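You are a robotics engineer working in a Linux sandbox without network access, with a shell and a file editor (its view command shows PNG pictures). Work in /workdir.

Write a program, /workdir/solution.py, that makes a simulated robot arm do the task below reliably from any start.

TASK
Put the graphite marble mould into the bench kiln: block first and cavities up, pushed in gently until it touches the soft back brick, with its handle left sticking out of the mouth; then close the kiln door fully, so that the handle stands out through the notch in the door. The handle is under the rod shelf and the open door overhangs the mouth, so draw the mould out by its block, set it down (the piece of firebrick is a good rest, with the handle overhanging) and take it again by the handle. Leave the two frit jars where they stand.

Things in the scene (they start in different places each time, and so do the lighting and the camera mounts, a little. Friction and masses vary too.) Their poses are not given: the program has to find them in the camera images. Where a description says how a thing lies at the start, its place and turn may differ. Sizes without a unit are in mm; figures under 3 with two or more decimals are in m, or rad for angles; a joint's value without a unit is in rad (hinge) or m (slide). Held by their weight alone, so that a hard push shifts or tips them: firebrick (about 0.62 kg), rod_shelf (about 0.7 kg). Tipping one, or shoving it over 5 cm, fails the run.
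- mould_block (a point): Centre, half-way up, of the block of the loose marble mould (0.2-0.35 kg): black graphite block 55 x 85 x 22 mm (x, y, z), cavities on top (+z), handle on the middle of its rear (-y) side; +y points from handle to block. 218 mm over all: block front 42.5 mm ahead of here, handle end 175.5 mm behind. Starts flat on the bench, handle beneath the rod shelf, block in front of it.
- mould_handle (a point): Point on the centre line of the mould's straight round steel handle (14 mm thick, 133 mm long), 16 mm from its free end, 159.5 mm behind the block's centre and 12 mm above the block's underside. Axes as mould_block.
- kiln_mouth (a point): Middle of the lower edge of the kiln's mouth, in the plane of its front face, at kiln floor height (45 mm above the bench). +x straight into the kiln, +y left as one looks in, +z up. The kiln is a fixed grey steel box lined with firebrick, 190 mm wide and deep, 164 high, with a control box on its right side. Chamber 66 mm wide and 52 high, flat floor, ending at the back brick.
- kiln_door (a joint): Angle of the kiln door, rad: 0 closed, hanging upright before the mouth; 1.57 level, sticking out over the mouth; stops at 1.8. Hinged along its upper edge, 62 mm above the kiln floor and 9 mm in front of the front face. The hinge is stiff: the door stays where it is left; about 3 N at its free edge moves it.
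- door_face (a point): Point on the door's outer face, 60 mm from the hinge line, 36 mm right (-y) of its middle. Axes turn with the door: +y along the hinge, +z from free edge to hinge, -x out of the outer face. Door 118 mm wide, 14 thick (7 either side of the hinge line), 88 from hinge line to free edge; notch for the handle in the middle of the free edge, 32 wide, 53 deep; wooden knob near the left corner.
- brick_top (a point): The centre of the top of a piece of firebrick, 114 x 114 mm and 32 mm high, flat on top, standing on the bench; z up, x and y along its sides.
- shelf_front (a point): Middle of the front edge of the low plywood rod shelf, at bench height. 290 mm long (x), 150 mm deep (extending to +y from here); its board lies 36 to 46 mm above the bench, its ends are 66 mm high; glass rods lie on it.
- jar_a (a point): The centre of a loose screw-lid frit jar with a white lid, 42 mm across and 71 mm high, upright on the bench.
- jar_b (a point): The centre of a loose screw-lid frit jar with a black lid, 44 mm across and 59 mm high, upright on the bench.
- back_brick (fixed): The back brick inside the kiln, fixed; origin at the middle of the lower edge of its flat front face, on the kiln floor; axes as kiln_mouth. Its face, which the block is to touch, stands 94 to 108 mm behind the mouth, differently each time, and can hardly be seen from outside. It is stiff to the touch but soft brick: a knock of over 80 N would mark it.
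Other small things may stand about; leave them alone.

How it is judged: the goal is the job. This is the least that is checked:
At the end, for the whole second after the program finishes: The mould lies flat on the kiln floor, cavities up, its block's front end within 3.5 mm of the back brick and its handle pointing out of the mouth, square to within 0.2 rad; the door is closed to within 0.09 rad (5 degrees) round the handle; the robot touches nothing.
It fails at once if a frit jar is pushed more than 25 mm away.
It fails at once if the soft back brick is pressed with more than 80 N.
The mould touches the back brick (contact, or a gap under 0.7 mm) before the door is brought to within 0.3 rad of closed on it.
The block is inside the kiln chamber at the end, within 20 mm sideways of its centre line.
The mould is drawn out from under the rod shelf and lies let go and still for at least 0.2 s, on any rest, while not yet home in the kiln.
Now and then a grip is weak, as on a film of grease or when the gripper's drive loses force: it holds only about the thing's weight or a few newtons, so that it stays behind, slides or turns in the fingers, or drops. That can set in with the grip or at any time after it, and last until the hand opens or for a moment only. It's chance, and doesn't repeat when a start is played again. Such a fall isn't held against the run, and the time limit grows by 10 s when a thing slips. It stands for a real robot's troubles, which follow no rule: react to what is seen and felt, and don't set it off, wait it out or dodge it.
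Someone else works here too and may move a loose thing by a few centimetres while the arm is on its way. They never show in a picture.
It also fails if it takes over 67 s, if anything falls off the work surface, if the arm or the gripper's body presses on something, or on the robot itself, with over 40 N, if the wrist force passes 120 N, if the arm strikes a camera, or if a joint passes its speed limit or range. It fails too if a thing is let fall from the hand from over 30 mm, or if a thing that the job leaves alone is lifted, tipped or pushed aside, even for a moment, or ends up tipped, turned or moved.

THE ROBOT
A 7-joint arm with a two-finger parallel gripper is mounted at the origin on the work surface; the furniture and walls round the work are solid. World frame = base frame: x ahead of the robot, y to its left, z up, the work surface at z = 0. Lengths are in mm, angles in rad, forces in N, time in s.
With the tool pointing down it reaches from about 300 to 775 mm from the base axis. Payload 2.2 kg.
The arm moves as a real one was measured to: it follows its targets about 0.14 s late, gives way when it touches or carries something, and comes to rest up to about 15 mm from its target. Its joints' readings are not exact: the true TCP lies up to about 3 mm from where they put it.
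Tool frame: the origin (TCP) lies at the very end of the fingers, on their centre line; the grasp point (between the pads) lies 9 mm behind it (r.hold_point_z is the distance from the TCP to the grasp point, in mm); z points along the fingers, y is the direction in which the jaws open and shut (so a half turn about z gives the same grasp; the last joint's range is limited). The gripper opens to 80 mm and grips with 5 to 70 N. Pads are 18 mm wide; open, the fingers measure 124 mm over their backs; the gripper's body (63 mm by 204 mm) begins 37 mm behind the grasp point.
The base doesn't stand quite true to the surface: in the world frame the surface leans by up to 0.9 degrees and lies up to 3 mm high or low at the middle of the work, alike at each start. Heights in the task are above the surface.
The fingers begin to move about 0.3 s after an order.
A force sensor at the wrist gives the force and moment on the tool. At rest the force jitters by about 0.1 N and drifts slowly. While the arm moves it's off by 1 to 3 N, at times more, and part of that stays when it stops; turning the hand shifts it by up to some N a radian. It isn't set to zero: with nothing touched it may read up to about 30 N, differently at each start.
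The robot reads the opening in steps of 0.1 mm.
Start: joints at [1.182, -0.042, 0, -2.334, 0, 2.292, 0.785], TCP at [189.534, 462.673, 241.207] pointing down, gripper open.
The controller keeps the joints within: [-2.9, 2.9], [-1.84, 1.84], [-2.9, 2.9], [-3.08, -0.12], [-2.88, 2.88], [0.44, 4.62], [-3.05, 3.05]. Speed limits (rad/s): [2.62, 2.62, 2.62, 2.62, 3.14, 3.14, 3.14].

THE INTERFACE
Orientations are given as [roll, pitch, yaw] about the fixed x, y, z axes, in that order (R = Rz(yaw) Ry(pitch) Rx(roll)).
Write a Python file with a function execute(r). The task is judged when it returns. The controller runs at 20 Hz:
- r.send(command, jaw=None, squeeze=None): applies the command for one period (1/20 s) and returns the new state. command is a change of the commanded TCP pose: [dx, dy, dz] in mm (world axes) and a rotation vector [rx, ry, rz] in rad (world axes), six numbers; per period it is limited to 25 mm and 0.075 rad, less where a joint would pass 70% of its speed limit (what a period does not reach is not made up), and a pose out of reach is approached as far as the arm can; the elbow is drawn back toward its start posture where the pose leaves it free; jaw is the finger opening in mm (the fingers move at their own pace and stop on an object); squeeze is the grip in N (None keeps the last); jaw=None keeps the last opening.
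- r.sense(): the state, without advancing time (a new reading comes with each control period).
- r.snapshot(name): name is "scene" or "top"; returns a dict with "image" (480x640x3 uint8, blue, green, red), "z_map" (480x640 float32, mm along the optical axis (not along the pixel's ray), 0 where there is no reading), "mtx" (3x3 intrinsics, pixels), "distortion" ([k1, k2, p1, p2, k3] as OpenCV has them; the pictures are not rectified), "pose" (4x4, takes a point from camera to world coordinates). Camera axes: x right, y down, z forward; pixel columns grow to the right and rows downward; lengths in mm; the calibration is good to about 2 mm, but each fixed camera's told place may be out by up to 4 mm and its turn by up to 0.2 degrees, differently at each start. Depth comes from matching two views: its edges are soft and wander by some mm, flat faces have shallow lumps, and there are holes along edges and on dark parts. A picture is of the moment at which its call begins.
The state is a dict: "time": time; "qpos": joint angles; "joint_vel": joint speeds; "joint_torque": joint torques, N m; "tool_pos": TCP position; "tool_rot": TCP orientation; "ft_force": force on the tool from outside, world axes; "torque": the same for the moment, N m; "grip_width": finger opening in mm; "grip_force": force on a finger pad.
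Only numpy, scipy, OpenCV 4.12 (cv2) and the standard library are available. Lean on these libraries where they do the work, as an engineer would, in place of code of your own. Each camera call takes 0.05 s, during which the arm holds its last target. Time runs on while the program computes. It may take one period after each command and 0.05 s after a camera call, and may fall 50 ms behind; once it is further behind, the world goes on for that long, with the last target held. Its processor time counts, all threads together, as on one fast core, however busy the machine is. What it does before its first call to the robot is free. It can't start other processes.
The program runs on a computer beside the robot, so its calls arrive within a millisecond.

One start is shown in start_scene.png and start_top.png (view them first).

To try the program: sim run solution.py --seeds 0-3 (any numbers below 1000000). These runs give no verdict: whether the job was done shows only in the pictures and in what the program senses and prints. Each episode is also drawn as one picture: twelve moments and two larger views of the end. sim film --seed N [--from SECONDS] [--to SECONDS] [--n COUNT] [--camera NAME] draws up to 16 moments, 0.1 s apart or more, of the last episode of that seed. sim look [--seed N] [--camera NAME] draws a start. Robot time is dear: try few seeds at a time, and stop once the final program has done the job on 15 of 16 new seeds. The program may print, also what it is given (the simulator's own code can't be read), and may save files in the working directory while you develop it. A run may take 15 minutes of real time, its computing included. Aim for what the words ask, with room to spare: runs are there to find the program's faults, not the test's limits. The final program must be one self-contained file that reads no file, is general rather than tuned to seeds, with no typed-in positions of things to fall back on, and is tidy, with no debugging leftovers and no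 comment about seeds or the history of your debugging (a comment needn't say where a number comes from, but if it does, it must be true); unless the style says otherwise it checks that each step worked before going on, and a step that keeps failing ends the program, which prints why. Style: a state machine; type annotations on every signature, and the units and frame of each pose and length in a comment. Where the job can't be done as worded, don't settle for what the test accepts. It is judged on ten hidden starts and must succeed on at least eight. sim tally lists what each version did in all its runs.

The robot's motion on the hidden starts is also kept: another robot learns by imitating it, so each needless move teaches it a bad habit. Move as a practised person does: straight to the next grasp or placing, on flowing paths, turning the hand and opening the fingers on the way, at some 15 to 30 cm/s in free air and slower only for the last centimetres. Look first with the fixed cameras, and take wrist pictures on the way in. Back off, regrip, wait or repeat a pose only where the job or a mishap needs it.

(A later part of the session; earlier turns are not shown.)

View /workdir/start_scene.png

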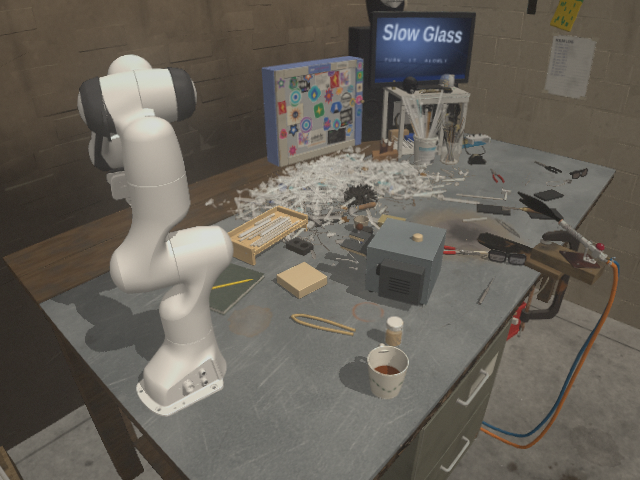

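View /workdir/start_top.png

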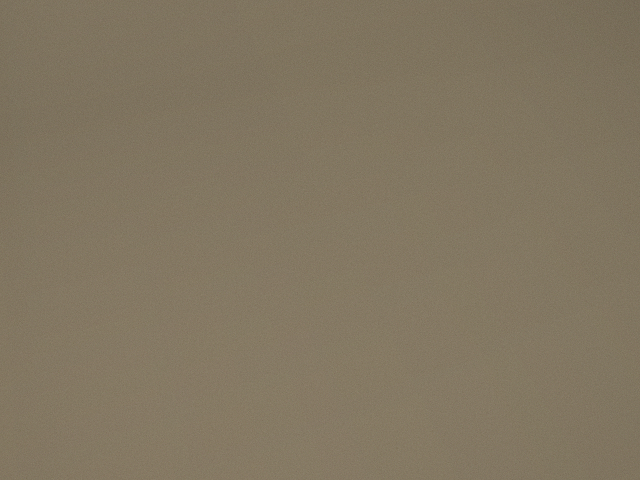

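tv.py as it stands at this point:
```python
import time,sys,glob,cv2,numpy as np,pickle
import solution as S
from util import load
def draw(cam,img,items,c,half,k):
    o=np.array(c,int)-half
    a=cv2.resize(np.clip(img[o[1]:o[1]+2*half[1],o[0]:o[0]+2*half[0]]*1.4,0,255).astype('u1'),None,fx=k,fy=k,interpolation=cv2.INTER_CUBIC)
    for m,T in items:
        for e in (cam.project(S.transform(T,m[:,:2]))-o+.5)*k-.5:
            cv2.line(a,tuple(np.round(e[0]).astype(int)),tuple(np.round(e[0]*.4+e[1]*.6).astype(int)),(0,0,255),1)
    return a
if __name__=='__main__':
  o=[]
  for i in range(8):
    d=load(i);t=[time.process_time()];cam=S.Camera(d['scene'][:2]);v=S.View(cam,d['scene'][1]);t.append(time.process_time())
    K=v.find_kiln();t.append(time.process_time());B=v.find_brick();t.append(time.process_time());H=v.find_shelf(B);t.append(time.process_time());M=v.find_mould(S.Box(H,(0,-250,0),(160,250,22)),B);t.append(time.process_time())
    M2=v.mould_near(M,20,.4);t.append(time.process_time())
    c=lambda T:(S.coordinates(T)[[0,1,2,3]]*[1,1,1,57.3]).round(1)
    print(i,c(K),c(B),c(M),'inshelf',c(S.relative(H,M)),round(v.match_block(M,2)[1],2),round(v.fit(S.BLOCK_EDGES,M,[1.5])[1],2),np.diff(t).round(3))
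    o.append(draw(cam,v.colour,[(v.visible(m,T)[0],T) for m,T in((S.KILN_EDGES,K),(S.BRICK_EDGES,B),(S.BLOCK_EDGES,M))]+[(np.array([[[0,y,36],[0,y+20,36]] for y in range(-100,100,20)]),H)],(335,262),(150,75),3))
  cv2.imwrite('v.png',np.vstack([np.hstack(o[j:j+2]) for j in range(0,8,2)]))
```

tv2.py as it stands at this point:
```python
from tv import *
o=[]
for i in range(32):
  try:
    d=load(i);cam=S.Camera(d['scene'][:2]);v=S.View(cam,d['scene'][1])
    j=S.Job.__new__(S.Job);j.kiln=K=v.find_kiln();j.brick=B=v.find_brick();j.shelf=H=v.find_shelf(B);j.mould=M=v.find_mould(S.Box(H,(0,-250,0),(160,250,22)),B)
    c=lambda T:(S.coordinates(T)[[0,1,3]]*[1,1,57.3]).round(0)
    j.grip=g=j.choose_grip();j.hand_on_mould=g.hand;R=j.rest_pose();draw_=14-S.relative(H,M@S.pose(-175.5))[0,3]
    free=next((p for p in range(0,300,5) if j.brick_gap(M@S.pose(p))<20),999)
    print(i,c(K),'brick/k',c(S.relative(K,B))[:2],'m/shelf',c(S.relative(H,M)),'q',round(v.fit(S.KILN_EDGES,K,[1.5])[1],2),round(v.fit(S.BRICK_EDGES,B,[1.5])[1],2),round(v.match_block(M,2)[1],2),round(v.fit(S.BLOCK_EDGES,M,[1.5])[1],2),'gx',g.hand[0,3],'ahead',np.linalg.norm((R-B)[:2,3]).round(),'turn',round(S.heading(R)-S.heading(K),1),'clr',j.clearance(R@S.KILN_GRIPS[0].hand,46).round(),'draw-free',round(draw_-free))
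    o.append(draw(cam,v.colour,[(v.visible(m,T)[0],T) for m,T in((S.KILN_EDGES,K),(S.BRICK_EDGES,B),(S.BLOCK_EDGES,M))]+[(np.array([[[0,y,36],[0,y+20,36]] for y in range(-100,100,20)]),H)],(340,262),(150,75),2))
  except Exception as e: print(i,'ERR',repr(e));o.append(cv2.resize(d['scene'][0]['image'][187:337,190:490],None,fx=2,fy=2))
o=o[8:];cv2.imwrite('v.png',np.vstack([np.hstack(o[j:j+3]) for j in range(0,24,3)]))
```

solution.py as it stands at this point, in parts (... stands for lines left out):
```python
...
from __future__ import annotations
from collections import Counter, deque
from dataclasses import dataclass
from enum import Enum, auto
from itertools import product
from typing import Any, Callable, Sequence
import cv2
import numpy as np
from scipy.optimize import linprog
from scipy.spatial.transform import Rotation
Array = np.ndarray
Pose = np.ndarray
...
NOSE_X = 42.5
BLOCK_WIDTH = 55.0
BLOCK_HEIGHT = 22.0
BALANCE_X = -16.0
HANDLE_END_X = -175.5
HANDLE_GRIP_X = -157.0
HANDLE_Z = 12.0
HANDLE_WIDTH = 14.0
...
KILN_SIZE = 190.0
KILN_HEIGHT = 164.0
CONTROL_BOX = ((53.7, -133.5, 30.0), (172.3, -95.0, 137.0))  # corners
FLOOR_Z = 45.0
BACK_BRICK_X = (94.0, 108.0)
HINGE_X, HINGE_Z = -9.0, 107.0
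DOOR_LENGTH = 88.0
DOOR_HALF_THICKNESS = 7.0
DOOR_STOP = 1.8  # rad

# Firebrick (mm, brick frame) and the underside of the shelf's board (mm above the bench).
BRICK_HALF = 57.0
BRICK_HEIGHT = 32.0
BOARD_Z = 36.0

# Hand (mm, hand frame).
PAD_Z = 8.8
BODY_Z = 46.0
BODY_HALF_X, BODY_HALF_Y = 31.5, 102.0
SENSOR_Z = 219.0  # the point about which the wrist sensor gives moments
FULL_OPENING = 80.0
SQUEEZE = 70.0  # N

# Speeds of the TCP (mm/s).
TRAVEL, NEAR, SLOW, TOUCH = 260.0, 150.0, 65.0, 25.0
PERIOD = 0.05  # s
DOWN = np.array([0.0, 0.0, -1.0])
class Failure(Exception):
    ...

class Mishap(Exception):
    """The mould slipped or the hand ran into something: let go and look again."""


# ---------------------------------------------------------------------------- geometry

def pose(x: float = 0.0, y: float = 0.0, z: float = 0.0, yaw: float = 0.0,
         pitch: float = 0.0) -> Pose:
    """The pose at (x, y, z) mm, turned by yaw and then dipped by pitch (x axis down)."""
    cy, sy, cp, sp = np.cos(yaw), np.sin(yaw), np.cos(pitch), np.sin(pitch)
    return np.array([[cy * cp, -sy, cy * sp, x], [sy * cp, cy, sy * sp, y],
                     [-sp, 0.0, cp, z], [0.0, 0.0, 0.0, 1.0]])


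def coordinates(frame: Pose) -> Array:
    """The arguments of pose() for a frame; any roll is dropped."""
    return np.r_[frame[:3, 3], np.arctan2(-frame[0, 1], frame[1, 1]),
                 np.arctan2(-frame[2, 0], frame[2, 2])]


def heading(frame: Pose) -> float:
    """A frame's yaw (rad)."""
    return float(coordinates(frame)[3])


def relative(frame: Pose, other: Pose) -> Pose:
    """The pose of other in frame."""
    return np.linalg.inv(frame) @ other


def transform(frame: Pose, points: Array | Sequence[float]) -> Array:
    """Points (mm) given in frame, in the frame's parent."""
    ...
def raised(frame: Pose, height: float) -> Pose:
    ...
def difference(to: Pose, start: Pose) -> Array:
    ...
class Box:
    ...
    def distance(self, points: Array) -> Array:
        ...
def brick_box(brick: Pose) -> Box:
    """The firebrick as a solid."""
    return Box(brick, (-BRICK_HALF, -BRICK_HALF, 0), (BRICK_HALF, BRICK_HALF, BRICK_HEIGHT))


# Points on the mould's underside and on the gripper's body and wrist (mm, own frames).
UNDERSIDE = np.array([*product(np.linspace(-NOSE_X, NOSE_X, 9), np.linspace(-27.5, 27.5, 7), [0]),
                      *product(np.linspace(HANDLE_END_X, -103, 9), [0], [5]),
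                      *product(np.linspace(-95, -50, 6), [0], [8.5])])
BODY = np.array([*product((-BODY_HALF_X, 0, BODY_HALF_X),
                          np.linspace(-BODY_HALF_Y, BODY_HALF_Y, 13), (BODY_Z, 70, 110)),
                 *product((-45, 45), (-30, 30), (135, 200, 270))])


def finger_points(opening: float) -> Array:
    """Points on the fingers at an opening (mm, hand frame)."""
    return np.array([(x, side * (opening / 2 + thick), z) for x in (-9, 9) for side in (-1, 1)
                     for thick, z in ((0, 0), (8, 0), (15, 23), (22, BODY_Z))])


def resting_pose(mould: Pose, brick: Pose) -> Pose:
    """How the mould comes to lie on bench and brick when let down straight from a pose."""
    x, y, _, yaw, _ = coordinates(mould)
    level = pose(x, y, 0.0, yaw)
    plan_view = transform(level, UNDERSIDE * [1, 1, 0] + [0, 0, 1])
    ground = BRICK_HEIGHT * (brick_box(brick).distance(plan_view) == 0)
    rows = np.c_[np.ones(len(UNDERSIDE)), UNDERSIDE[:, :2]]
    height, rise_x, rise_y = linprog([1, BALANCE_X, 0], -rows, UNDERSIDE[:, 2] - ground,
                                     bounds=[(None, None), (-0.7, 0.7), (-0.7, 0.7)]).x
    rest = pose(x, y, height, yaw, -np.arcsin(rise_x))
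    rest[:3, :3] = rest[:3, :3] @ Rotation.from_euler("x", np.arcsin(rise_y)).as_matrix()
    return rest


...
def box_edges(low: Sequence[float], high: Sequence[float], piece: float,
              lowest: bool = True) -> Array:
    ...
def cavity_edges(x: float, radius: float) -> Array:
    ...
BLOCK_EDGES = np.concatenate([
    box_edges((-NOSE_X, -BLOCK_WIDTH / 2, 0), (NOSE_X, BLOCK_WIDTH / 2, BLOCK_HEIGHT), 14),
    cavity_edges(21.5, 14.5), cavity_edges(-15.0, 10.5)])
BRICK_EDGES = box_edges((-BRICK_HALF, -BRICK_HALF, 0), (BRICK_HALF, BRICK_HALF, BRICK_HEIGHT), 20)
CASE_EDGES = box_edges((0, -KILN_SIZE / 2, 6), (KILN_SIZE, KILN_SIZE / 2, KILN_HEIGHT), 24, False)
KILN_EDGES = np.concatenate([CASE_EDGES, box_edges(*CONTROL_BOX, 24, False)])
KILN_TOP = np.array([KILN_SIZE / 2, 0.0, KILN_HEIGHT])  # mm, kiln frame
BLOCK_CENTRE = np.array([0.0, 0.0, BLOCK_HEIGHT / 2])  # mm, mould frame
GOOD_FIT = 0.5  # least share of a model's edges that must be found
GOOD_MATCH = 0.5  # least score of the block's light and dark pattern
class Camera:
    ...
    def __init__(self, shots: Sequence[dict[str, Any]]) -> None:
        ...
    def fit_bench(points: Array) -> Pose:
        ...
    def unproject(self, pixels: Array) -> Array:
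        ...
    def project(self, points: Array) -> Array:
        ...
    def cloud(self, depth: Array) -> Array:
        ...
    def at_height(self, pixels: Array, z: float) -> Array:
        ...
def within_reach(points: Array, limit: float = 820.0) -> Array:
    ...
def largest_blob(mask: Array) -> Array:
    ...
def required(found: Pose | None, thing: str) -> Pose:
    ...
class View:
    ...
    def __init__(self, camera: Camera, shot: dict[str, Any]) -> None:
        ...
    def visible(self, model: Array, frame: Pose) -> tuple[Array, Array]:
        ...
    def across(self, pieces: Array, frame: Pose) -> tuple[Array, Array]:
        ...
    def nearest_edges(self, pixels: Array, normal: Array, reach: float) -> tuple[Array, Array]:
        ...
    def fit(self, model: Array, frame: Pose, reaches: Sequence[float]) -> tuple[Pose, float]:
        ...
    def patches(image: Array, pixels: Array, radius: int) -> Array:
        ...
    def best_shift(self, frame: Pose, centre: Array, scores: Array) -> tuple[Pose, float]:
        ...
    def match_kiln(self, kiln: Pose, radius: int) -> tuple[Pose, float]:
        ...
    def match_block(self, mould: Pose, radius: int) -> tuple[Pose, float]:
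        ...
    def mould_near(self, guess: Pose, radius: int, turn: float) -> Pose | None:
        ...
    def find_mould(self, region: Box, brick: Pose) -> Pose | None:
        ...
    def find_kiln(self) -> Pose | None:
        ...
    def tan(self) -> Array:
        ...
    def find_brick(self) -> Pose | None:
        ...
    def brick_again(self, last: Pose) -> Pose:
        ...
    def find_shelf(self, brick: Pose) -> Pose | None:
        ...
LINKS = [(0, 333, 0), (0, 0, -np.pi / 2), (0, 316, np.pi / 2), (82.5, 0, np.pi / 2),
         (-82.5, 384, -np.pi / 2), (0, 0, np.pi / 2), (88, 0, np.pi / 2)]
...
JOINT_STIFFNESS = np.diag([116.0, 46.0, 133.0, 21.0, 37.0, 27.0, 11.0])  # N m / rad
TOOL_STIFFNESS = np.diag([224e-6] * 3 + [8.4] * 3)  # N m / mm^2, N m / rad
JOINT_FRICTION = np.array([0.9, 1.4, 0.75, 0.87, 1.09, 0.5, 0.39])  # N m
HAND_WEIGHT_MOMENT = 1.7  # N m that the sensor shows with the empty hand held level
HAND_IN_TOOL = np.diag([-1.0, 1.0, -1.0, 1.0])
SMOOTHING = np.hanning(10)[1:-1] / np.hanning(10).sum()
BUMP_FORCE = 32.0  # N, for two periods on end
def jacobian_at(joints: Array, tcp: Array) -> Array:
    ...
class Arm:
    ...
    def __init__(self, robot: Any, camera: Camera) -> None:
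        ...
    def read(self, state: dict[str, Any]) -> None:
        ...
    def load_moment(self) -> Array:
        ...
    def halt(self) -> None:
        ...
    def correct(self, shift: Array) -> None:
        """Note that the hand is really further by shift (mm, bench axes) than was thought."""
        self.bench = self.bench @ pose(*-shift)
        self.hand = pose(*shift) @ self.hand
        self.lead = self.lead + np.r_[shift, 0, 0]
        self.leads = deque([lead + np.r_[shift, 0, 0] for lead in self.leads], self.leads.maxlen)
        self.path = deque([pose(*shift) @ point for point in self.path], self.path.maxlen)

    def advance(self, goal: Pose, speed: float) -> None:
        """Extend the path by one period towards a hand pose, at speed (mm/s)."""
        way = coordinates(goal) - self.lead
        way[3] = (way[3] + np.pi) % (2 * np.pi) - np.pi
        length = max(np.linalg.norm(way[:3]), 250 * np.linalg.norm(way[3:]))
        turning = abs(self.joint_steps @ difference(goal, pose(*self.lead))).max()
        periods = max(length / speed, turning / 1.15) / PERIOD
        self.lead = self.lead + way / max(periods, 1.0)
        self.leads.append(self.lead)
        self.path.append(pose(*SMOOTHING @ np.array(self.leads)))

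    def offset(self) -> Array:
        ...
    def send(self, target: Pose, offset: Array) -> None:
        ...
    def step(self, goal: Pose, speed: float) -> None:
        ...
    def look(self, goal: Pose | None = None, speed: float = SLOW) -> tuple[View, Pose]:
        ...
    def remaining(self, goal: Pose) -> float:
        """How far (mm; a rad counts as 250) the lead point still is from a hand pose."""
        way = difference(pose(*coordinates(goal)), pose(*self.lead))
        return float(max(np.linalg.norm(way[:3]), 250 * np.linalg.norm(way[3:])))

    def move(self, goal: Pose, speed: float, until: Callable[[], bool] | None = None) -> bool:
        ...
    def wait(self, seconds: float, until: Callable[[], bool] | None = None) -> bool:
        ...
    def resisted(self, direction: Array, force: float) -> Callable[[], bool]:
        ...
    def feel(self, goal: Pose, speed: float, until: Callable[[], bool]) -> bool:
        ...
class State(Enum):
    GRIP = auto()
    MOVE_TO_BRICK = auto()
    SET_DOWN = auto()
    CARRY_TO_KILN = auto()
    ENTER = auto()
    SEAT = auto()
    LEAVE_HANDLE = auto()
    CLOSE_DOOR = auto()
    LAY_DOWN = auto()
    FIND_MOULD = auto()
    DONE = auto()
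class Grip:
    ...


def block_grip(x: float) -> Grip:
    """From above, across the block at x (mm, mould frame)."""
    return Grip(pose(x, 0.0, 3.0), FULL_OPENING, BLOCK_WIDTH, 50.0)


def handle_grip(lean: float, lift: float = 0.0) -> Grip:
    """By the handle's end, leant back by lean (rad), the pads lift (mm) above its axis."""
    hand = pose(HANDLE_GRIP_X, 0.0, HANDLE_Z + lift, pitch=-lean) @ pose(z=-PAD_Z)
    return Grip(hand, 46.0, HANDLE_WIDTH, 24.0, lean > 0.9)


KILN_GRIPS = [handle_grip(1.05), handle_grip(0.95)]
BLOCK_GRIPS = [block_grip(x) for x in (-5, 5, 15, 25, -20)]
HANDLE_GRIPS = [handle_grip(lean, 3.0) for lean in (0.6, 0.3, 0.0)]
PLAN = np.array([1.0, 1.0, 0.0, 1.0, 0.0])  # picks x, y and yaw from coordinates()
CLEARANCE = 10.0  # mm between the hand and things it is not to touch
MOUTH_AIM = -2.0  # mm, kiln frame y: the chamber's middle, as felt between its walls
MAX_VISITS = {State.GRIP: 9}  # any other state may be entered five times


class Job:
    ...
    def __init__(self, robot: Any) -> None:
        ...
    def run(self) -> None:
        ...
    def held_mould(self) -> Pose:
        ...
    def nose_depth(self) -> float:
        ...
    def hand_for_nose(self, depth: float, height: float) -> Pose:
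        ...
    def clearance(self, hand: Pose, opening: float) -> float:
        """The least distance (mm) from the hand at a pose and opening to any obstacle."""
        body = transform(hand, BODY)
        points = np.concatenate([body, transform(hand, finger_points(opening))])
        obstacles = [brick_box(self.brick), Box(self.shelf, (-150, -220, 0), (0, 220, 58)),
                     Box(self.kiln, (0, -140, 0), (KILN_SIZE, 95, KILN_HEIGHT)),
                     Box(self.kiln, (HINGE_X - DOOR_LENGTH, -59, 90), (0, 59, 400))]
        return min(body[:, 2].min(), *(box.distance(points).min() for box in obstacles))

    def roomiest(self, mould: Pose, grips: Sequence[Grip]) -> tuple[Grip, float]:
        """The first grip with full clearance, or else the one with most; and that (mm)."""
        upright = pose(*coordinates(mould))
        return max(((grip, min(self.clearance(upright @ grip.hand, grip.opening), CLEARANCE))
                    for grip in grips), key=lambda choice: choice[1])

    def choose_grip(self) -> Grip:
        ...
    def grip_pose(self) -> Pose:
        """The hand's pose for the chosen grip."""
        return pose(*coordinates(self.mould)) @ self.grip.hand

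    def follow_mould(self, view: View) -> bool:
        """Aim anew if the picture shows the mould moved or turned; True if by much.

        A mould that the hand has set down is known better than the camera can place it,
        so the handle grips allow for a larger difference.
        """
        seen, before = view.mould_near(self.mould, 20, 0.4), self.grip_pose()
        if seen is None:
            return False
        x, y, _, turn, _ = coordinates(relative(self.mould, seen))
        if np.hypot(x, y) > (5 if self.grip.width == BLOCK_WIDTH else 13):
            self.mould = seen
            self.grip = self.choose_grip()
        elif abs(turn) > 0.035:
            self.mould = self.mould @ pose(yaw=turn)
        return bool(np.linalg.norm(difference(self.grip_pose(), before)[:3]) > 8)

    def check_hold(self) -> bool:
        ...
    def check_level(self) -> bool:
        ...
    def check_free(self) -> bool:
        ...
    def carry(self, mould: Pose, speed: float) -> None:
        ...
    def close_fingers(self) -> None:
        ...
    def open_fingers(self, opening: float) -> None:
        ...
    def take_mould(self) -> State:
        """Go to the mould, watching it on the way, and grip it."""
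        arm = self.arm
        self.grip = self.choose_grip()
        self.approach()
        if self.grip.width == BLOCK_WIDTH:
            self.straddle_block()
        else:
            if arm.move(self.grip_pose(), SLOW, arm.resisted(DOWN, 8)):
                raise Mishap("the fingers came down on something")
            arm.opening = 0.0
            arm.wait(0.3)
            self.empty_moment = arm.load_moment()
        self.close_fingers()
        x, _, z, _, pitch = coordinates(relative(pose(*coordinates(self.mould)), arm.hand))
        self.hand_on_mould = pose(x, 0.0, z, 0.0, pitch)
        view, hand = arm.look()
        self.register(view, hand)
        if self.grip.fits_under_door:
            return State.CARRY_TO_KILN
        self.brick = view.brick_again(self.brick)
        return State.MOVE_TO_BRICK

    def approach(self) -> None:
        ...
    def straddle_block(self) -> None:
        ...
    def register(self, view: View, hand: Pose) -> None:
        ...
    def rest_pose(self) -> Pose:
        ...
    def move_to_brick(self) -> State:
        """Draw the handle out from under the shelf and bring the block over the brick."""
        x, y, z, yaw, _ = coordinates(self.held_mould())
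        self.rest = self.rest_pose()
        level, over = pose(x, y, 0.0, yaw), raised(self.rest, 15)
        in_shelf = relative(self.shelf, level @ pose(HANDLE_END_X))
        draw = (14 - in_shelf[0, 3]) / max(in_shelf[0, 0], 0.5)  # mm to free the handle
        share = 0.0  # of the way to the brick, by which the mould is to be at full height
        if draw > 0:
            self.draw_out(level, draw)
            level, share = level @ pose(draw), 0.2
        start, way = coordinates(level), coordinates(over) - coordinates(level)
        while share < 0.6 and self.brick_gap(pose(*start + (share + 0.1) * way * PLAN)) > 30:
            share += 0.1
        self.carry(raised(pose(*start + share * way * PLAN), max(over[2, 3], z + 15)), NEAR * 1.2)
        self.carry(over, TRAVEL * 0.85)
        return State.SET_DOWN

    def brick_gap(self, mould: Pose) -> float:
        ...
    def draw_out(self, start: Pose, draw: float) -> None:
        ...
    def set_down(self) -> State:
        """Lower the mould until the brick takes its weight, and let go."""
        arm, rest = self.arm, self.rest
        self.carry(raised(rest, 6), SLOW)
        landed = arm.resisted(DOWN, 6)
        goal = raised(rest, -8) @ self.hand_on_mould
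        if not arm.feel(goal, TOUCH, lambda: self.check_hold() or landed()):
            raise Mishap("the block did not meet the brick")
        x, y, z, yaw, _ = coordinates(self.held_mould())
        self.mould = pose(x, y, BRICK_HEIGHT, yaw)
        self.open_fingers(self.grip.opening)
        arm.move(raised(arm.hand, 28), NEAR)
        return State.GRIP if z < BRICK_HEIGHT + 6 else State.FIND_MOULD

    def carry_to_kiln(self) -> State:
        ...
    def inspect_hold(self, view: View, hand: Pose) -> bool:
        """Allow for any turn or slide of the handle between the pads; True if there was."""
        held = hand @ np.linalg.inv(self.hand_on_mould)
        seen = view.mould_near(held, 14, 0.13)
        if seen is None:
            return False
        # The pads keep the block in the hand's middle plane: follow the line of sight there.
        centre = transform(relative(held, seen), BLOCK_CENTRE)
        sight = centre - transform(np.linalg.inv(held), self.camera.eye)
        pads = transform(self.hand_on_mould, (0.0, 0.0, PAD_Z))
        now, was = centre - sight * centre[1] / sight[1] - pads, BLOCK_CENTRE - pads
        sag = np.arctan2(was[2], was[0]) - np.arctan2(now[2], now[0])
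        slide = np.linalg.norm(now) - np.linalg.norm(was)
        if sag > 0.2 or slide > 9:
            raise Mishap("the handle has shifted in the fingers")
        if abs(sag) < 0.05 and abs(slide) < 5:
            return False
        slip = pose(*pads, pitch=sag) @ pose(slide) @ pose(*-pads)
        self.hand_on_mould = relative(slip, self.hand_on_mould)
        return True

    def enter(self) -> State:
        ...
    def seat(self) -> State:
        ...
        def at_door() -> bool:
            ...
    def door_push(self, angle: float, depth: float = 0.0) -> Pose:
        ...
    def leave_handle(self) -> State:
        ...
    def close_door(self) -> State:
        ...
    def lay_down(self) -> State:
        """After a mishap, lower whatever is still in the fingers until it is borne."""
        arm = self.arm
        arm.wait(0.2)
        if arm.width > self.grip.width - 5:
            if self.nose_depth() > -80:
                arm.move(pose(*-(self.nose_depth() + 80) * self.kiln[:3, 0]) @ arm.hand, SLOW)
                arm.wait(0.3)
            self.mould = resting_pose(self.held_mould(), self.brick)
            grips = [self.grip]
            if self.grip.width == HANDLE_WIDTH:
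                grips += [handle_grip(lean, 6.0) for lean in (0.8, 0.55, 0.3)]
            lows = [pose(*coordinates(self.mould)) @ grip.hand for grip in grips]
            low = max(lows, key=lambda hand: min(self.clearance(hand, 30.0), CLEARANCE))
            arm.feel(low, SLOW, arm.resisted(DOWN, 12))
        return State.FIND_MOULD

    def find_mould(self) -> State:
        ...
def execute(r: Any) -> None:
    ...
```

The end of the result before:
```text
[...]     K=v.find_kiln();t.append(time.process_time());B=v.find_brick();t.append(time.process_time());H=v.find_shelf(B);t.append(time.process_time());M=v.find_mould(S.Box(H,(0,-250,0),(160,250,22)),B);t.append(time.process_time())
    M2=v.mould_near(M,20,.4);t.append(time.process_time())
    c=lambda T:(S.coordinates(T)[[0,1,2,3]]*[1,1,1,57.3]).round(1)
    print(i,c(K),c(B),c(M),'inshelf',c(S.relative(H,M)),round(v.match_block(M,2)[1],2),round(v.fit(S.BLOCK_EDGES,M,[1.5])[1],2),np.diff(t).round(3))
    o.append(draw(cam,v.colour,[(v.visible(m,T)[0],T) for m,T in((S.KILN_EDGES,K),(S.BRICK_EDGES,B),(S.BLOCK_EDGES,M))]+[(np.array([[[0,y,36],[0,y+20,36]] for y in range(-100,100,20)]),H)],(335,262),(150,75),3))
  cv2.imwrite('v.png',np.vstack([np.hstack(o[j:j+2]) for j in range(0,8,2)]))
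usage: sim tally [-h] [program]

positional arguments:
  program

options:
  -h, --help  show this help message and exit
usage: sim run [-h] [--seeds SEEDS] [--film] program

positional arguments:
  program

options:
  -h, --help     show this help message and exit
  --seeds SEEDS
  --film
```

```bash
cd /workdir && cat > lay.py <<'E'
from tv import *
o=[]
for i in (28,4,10,17,9,16,2,1):
    d=load(i);cam=S.Camera(d['scene'][:2]);v=S.View(cam,d['scene'][1])
    K=v.find_kiln();B=v.find_brick()
    print(i,S.coordinates(K).round(2),S.coordinates(S.relative(K,B)).round(0)[:2],cam.eye.round())
    img=cv2.resize(np.clip(d['scene'][1]['image'][160:350,170:510]*1.3,0,255).astype('u1'),None,fx=2.5,fy=2.5,interpolation=cv2.INTER_CUBIC)
    o.append(img)
cv2.imwrite('v.png',np.vstack([np.hstack(o[j:j+2]) for j in range(0,8,2)]))
E
python3 lay.py
```

View /workdir/v.png

```text
28 [ 658.75 -100.79    0.     -1.44   -0.  ] [-181. -210.] [-370. -746.  845.]
4 [ 671.05 -123.61    0.     -1.41   -0.  ] [-221. -153.] [-352. -746.  836.]
10 [ 655.88 -147.62    0.     -1.39   -0.  ] [-240. -191.] [-373. -747.  810.]
17 [ 659.96 -148.25    0.     -1.3    -0.  ] [-243. -139.] [-357. -762.  824.]
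9 [ 661.51 -117.26    0.     -1.14   -0.  ] [-267.  -95.] [-364. -735.  817.]
16 [ 649.43 -114.7     0.     -1.31   -0.  ] [-197. -130.] [-367. -770.  835.]
2 [625.3  -83.41   0.    -1.41  -0.  ] [-214. -120.] [-367. -766.  827.]
1 [ 621.19 -158.89    0.     -1.07   -0.  ] [-222.  -89.] [-347. -746.  820.]
```

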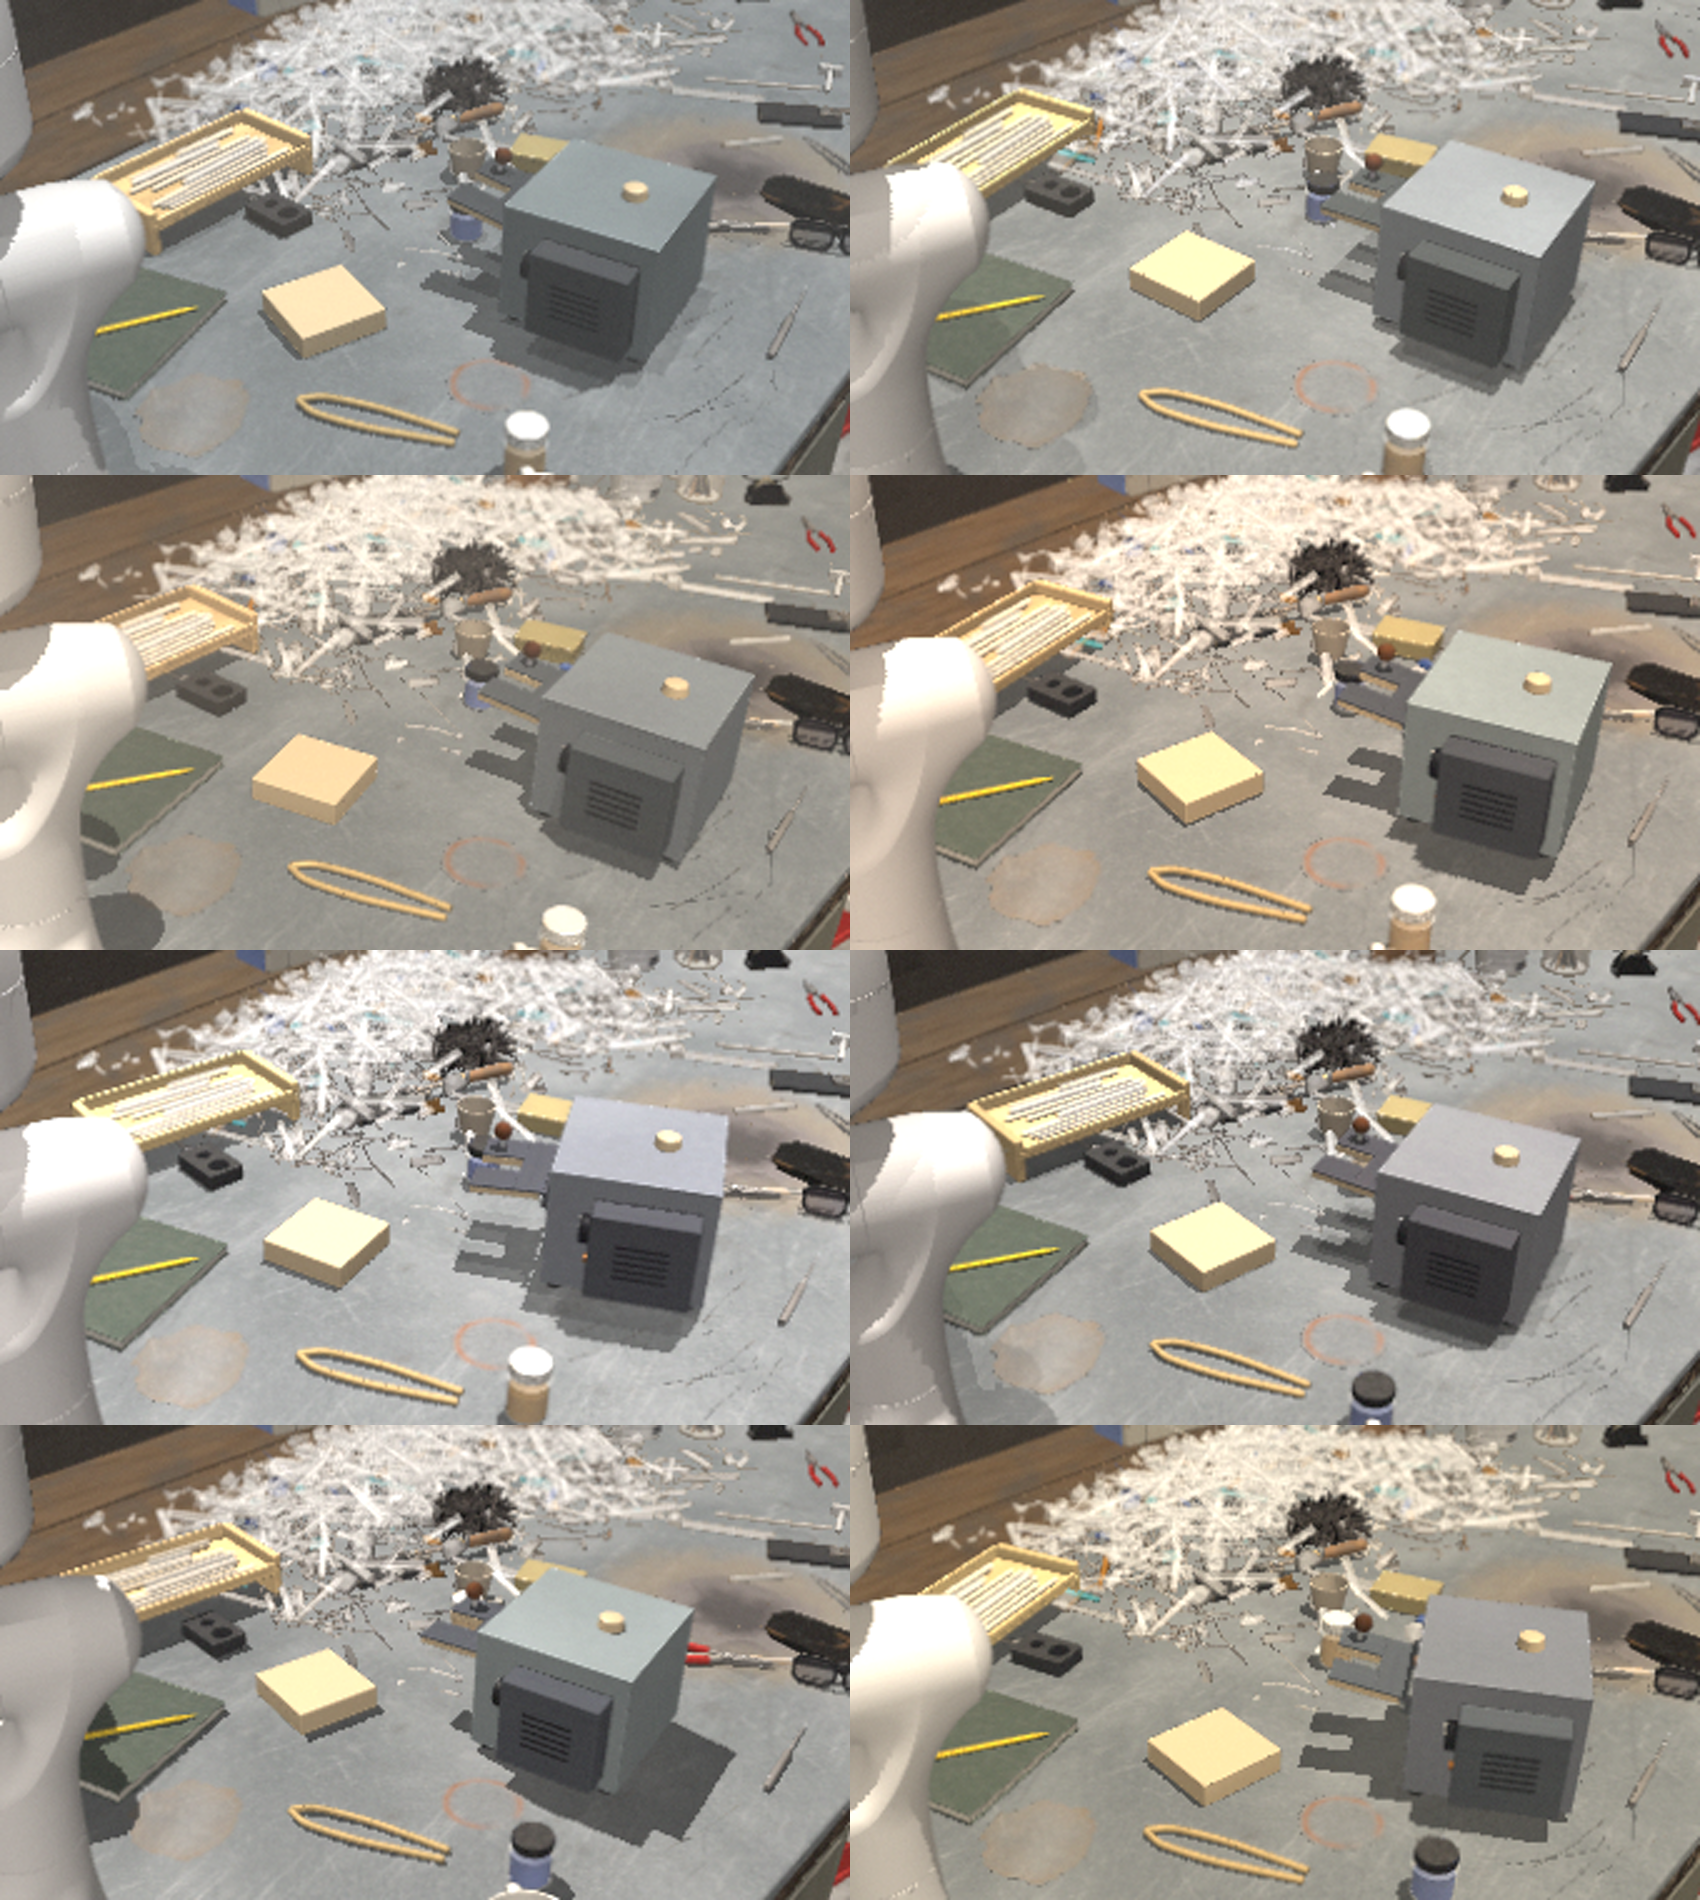

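```bash
cd /workdir && cp solution.py sol_before_roll.py && cat > e1.py <<'E'
exec(open('ed.py').read())
between("def pose(x: float","def heading(",'''def pose(x: float = 0.0, y: float = 0.0, z: float = 0.0, yaw: float = 0.0,
         pitch: float = 0.0, roll: float = 0.0) -> Pose:
    """The pose at (x, y, z) mm, turned by yaw, rolled (y axis up), then dipped (x axis down)."""
    (cy, cp, cr), (sy, sp, sr) = np.cos((yaw, pitch, roll)), np.sin((yaw, pitch, roll))
    return np.array([[cy * cp - sy * sr * sp, -sy * cr, cy * sp + sy * sr * cp, x],
                     [sy * cp + cy * sr * sp, cy * cr, sy * sp - cy * sr * cp, y],
                     [-cr * sp, sr, cr * cp, z], [0.0, 0.0, 0.0, 1.0]])


def coordinates(frame: Pose) -> Array:
    """The arguments of pose() for a frame."""
    return np.r_[frame[:3, 3], np.arctan2(-frame[0, 1], frame[1, 1]),
                 np.arctan2(-frame[2, 0], frame[2, 2]), np.arcsin(frame[2, 1])]


def unrolled(frame: Pose) -> Pose:
    """The pose with its y axis made level."""
    return pose(*coordinates(frame)[:5])


''')
rep('''BODY_Z = 46.0
BODY_HALF_X, BODY_HALF_Y = 31.5, 102.0
''','''BODY_Z = 46.0
BODY_HALF_Y = 102.0
BODY_PROFILE = ((20.0, BODY_Z), (31.5, 72.0), (31.5, 110.0))  # half thickness at z
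''')
rep('''BOARD_Z = 36.0
''','''BOARD_Z = 36.0
''')
rep('''DOOR_STOP = 1.8  # rad
''','''DOOR_STOP = 1.8  # rad
BEHIND_DOOR = ((-190.0, 45.0, 0.0), (0.0, 250.0, 71.0))  # corners: a jar may stand here unseen
''')
between("BODY = np.array(","def finger_points",'''BODY = np.array([*((side * half, y, z) for half, z in BODY_PROFILE for side in (-1, 0, 1)
                   for y in np.linspace(-BODY_HALF_Y, BODY_HALF_Y, 13)),
                 *product((-45, 45), (-30, 30), (135, 200, 270))])


''')
rep("    x, y, _, yaw, _ = coordinates(mould)\n","    x, y, _, yaw = coordinates(mould)[:4]\n")
rep('''    rest = pose(x, y, height, yaw, -np.arcsin(rise_x))
    rest[:3, :3] = rest[:3, :3] @ Rotation.from_euler("x", np.arcsin(rise_y)).as_matrix()
    return rest
''','''    return pose(x, y, height, yaw, -np.arcsin(rise_x), np.arcsin(rise_y))
''')
rep('''        self.lead = self.lead + np.r_[shift, 0, 0]
        self.leads = deque([lead + np.r_[shift, 0, 0] for lead in self.leads], self.leads.maxlen)
''','''        self.leads = deque([lead + np.r_[shift, 0, 0, 0] for lead in self.leads], self.leads.maxlen)
        self.lead = self.leads[-1]
''')
rep("difference(pose(*coordinates(goal)), pose(*self.lead))","difference(goal, pose(*self.lead))")
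between("def handle_grip(","BLOCK_GRIPS =",'''def handle_grip(lean: float, lift: float, roll: float = 0.0) -> Grip:
    """By the handle's end, leant back and rolled (rad), the pads lift (mm) above its axis."""
    hand = pose(HANDLE_GRIP_X, 0.0, HANDLE_Z + lift, 0.0, -lean, roll) @ pose(z=-PAD_Z)
    return Grip(hand, 46.0, HANDLE_WIDTH, 24.0, lean > 0.8)


# The lean keeps the gripper's body behind the door; the roll lifts its left end over a jar.
KILN_GRIPS = [handle_grip(lean, 0.0, 0.22) for lean in (0.95, 0.85)]
''')
rep("PLAN = np.array([1.0, 1.0, 0.0, 1.0, 0.0])","PLAN = np.array([1.0, 1.0, 0.0, 1.0, 0.0, 0.0])")
rep('''        """The least distance (mm) from the hand at a pose and opening to any obstacle."""
''','''        """The least distance (mm) from the hand at a pose and opening to any obstacle.

        The space that the door hides from the camera counts as tight, but not as taken.
        """
''')
rep('''        return min(body[:, 2].min(), *(box.distance(points).min() for box in obstacles))
''','''        unseen = max(Box(self.kiln, *BEHIND_DOOR).distance(points).min(), CLEARANCE / 3)
        return min(body[:, 2].min(), unseen, *(box.distance(points).min() for box in obstacles))
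''')
rep("upright = pose(*coordinates(mould))","upright = unrolled(mould)")
rep("return pose(*coordinates(self.mould)) @ self.grip.hand","return unrolled(self.mould) @ self.grip.hand")
rep("x, y, _, turn, _ = coordinates(relative(self.mould, seen))","x, y, _, turn = coordinates(relative(self.mould, seen))[:4]")
rep('''        x, _, z, _, pitch = coordinates(relative(pose(*coordinates(self.mould)), arm.hand))
        self.hand_on_mould = pose(x, 0.0, z, 0.0, pitch)
''','''        pads = relative(unrolled(self.mould), arm.hand @ pose(z=PAD_Z))
        x, _, z, _, pitch, roll = coordinates(pads)
        self.hand_on_mould = pose(x, 0.0, z, 0.0, pitch, roll) @ pose(z=-PAD_Z)
''')
rep("x, y, z, yaw, _ = coordinates(self.held_mould())","x, y, z, yaw = coordinates(self.held_mould())[:4]",2)
between("        # The pads keep the block in the hand's middle plane","        sag = np.arctan2",'''        # The pads keep the block in the hand's middle plane: follow the line of sight there.
        x, y, z, _, _, roll = coordinates(self.hand_on_mould @ pose(z=PAD_Z))
        pads = pose(x, y, z, roll=roll)  # mould frame
        centre = transform(relative(held @ pads, seen), BLOCK_CENTRE)
        sight = centre - transform(np.linalg.inv(held @ pads), self.camera.eye)
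        now = centre - sight * centre[1] / sight[1]
        was = transform(np.linalg.inv(pads), BLOCK_CENTRE)
''')
rep("slip = pose(*pads, pitch=sag) @ pose(slide) @ pose(*-pads)","slip = pads @ pose(pitch=sag) @ pose(slide) @ np.linalg.inv(pads)")
rep('''                grips += [handle_grip(lean, 6.0) for lean in (0.8, 0.55, 0.3)]
            lows = [pose(*coordinates(self.mould)) @ grip.hand for grip in grips]
''','''                roll = coordinates(self.grip.hand)[5]
                grips += [handle_grip(lean, 6.0, roll) for lean in (0.8, 0.55, 0.3)]
            lows = [unrolled(self.mould) @ grip.hand for grip in grips]
''')
save()
E
python3 e1.py && sed -i 's/\*\[1,1,1,57.3,57.3\]/*[1,1,1,57.3,57.3,57.3]/' harness.txt && python3 - <<'E'
import solution as S,numpy as np
from scipy.spatial.transform import Rotation as R
T=S.pose(1,2,3,.4,-.9,.3);print(np.allclose(T[:3,:3],R.from_euler('ZXY',[.4,.3,-.9]).as_matrix()),S.coordinates(T))
for g in S.KILN_GRIPS:
    H=S.pose(108-42.5,0,45)@g.hand;b=S.transform(H,S.BODY);print(H[:3,3],b[:,0].max(),b[b[:,1]>36][:,2].min(),b[:,2].min())
E
python3 tv2.py; grep -n "coordinates" show.py ends.py
```

```text
True [ 1.   2.   3.   0.4 -0.9  0.3]
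[-84.34194356   1.11707624  52.00456522] -110.12539498888704 73.37057366147367 39.981441330100665
[-84.88873243   1.26744528  51.33213236] -106.24796815351924 77.42588046949157 44.036748138118575
0 [644. -78. -83.] brick/k [-205. -155.] m/shelf [59. 17. -5.] q 0.78 0.74 0.92 0.79 gx -5.0 ahead 20.0 turn 0.0 clr 27.0 draw-free 35
1 [ 621. -159.  -61.] brick/k [-222.  -89.] m/shelf [ 49. -49.  -0.] q 0.8 0.71 0.93 0.79 gx -5.0 ahead 20.0 turn 0.0 clr 27.0 draw-free -84
2 [625. -83. -81.] brick/k [-214. -120.] m/shelf [51. -6.  2.] q 0.81 0.73 0.82 0.8 gx -5.0 ahead 20.0 turn 0.0 clr 24.0 draw-free 53
3 [ 591. -193.  -70.] brick/k [-244.  -88.] m/shelf [53. -3.  4.] q 0.7 0.87 0.87 0.85 gx -5.0 ahead 20.0 turn 0.0 clr 27.0 draw-free -863
4 [ 671. -124.  -81.] brick/k [-221. -153.] m/shelf [ 51. -19.  -3.] q 0.83 0.88 0.88 0.78 gx -5.0 ahead 20.0 turn 0.0 clr 27.0 draw-free -22
5 [ 628. -107.  -76.] brick/k [-200. -163.] m/shelf [48. -2.  5.] q 0.8 0.79 0.86 0.85 gx -5.0 ahead 20.0 turn 0.0 clr 27.0 draw-free -29
6 [647. -96. -74.] brick/k [-214. -158.] m/shelf [49. -3.  3.] q 0.73 0.73 0.9 0.79 gx -5.0 ahead 32.0 turn 0.0 clr 15.0 draw-free -858
7 [610. -93. -78.] brick/k [-201. -126.] m/shelf [ 54. -58.   0.] q 0.81 0.86 0.83 0.85 gx -5.0 ahead 20.0 turn 0.0 clr 27.0 draw-free 36
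8 [624. -96. -65.] brick/k [-218.  -91.] m/shelf [ 55. -18.  -2.] q 0.75 0.85 0.87 0.8 gx -5.0 ahead 20.0 turn 0.0 clr 27.0 draw-free -26
9 [ 662. -117.  -65.] brick/k [-267.  -95.] m/shelf [ 52. -33.   2.] q 0.79 0.78 0.87 0.76 gx -5.0 ahead 20.0 turn 0.0 clr 27.0 draw-free 8
10 [ 656. -148.  -80.] brick/k [-240. -191.] m/shelf [ 48. -18.   4.] q 0.73 0.62 0.87 0.76 gx -5.0 ahead 20.0 turn 0.0 clr 27.0 draw-free 21
11 [ 586. -113.  -82.] brick/k [-194. -140.] m/shelf [56. 51.  3.] q 0.85 0.74 0.91 0.79 gx -5.0 ahead 42.0 turn 0.0 clr 14.0 draw-free 108
12 [ 635. -166.  -79.] brick/k [-207. -143.] m/shelf [ 58. -17.  -0.] q 0.73 0.85 0.94 0.83 gx -5.0 ahead 20.0 turn 0.0 clr 27.0 draw-free -69
13 [635. -75. -77.] brick/k [-175. -170.] m/shelf [55.  2. -1.] q 0.7 0.86 0.9 0.82 gx -5.0 ahead 20.0 turn 0.0 clr 15.0 draw-free 45
14 [ 632. -165.  -63.] brick/k [-265.  -87.] m/shelf [52. -2. -0.] q 0.74 0.71 0.87 0.76 gx -5.0 ahead 20.0 turn 0.0 clr 27.0 draw-free -72
15 [644. -45. -82.] brick/k [-166. -189.] m/shelf [50.  5.  5.] q 0.74 0.79 0.93 0.81 gx -5.0 ahead 20.0 turn 0.0 clr 15.0 draw-free -860
16 [ 649. -115.  -75.] brick/k [-197. -130.] m/shelf [51.  9.  6.] q 0.76 0.77 0.87 0.8 gx -5.0 ahead 20.0 turn 0.0 clr 27.0 draw-free 7
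17 [ 660. -148.  -75.] brick/k [-243. -139.] m/shelf [ 50. -32.   2.] q 0.72 0.83 0.9 0.79 gx -5.0 ahead 20.0 turn 0.0 clr 27.0 draw-free -31
18 [ 664. -125.  -81.] brick/k [-194. -145.] m/shelf [ 48. -33.  -8.] q 0.82 0.8 0.83 0.82 gx -5.0 ahead 20.0 turn 0.0 clr 27.0 draw-free -45
19 [ 634. -107.  -81.] brick/k [-173. -168.] m/shelf [ 51. -49.   3.] q 0.78 0.75 0.88 0.8 gx -5.0 ahead 20.0 turn 0.0 clr 27.0 draw-free -17
20 [ 583. -163.  -71.] brick/k [-192.  -85.] m/shelf [ 55. -21.   1.] q 0.57 0.74 0.96 0.82 gx -5.0 ahead 20.0 turn 0.0 clr 27.0 draw-free -65
21 [643. -81. -81.] brick/k [-179. -198.] m/shelf [55. 71.  3.] q 0.86 0.81 0.77 0.74 gx -5.0 ahead 20.0 turn 0.0 clr 27.0 draw-free -865
22 [ 608. -156.  -68.] brick/k [-218.  -93.] m/shelf [ 55. -44.   4.] q 0.73 0.72 0.85 0.76 gx -5.0 ahead 20.0 turn 0.0 clr 27.0 draw-free -66
23 [ 662. -122.  -81.] brick/k [-208. -168.] m/shelf [ 53. -39.  -1.] q 0.78 0.78 0.83 0.74 gx -5.0 ahead 20.0 turn 0.0 clr 27.0 draw-free 12
24 [ 614. -169.  -71.] brick/k [-224. -131.] m/shelf [58. 35.  1.] q 0.71 0.77 0.87 0.83 gx -5.0 ahead 20.0 turn 0.0 clr 27.0 draw-free -34
25 [ 617. -141.  -75.] brick/k [-248.  -95.] m/shelf [ 50. -34.   0.] q 0.76 0.71 0.87 0.78 gx -5.0 ahead 20.0 turn 0.0 clr 27.0 draw-free 30
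26 [ 583. -122.  -67.] brick/k [-259.  -68.] m/shelf [54.  5. -4.] q 0.74 0.76 0.93 0.81 gx -5.0 ahead 20.0 turn 0.0 clr 27.0 draw-free -20
27 [ 628. -146.  -76.] brick/k [-207. -131.] m/shelf [ 48. -14.  -2.] q 0.77 0.89 0.86 0.82 gx -5.0 ahead 20.0 turn 0.0 clr 27.0 draw-free -28
28 [ 659. -101.  -82.] brick/k [-181. -210.] m/shelf [58. 40. -4.] q 0.68 0.81 0.94 0.76 gx -5.0 ahead 20.0 turn 0.0 clr 23.0 draw-free 6
29 [ 576. -175.  -77.] brick/k [-195. -100.] m/shelf [47. 60. -4.] q 0.76 0.72 0.91 0.85 gx -5.0 ahead 20.0 turn 0.0 clr 27.0 draw-free -63
30 [ 577. -113.  -69.] brick/k [-235.  -74.] m/shelf [51. 69.  4.] q 0.72 0.71 0.97 0.82 gx -5.0 ahead 20.0 turn 0.0 clr 27.0 draw-free -861
31 [ 644. -109.  -72.] brick/k [-242. -148.] m/shelf [56. 42. -4.] q 0.67 0.85 0.64 0.69 gx -5.0 ahead 20.0 turn 0.0 clr 25.0 draw-free -866
show.py:5:e=np.array([S.difference(l['due'],l['hand']) for l in L]);hk=np.array([S.coordinates(S.relative(K,l['hand'])) for l in L])
```

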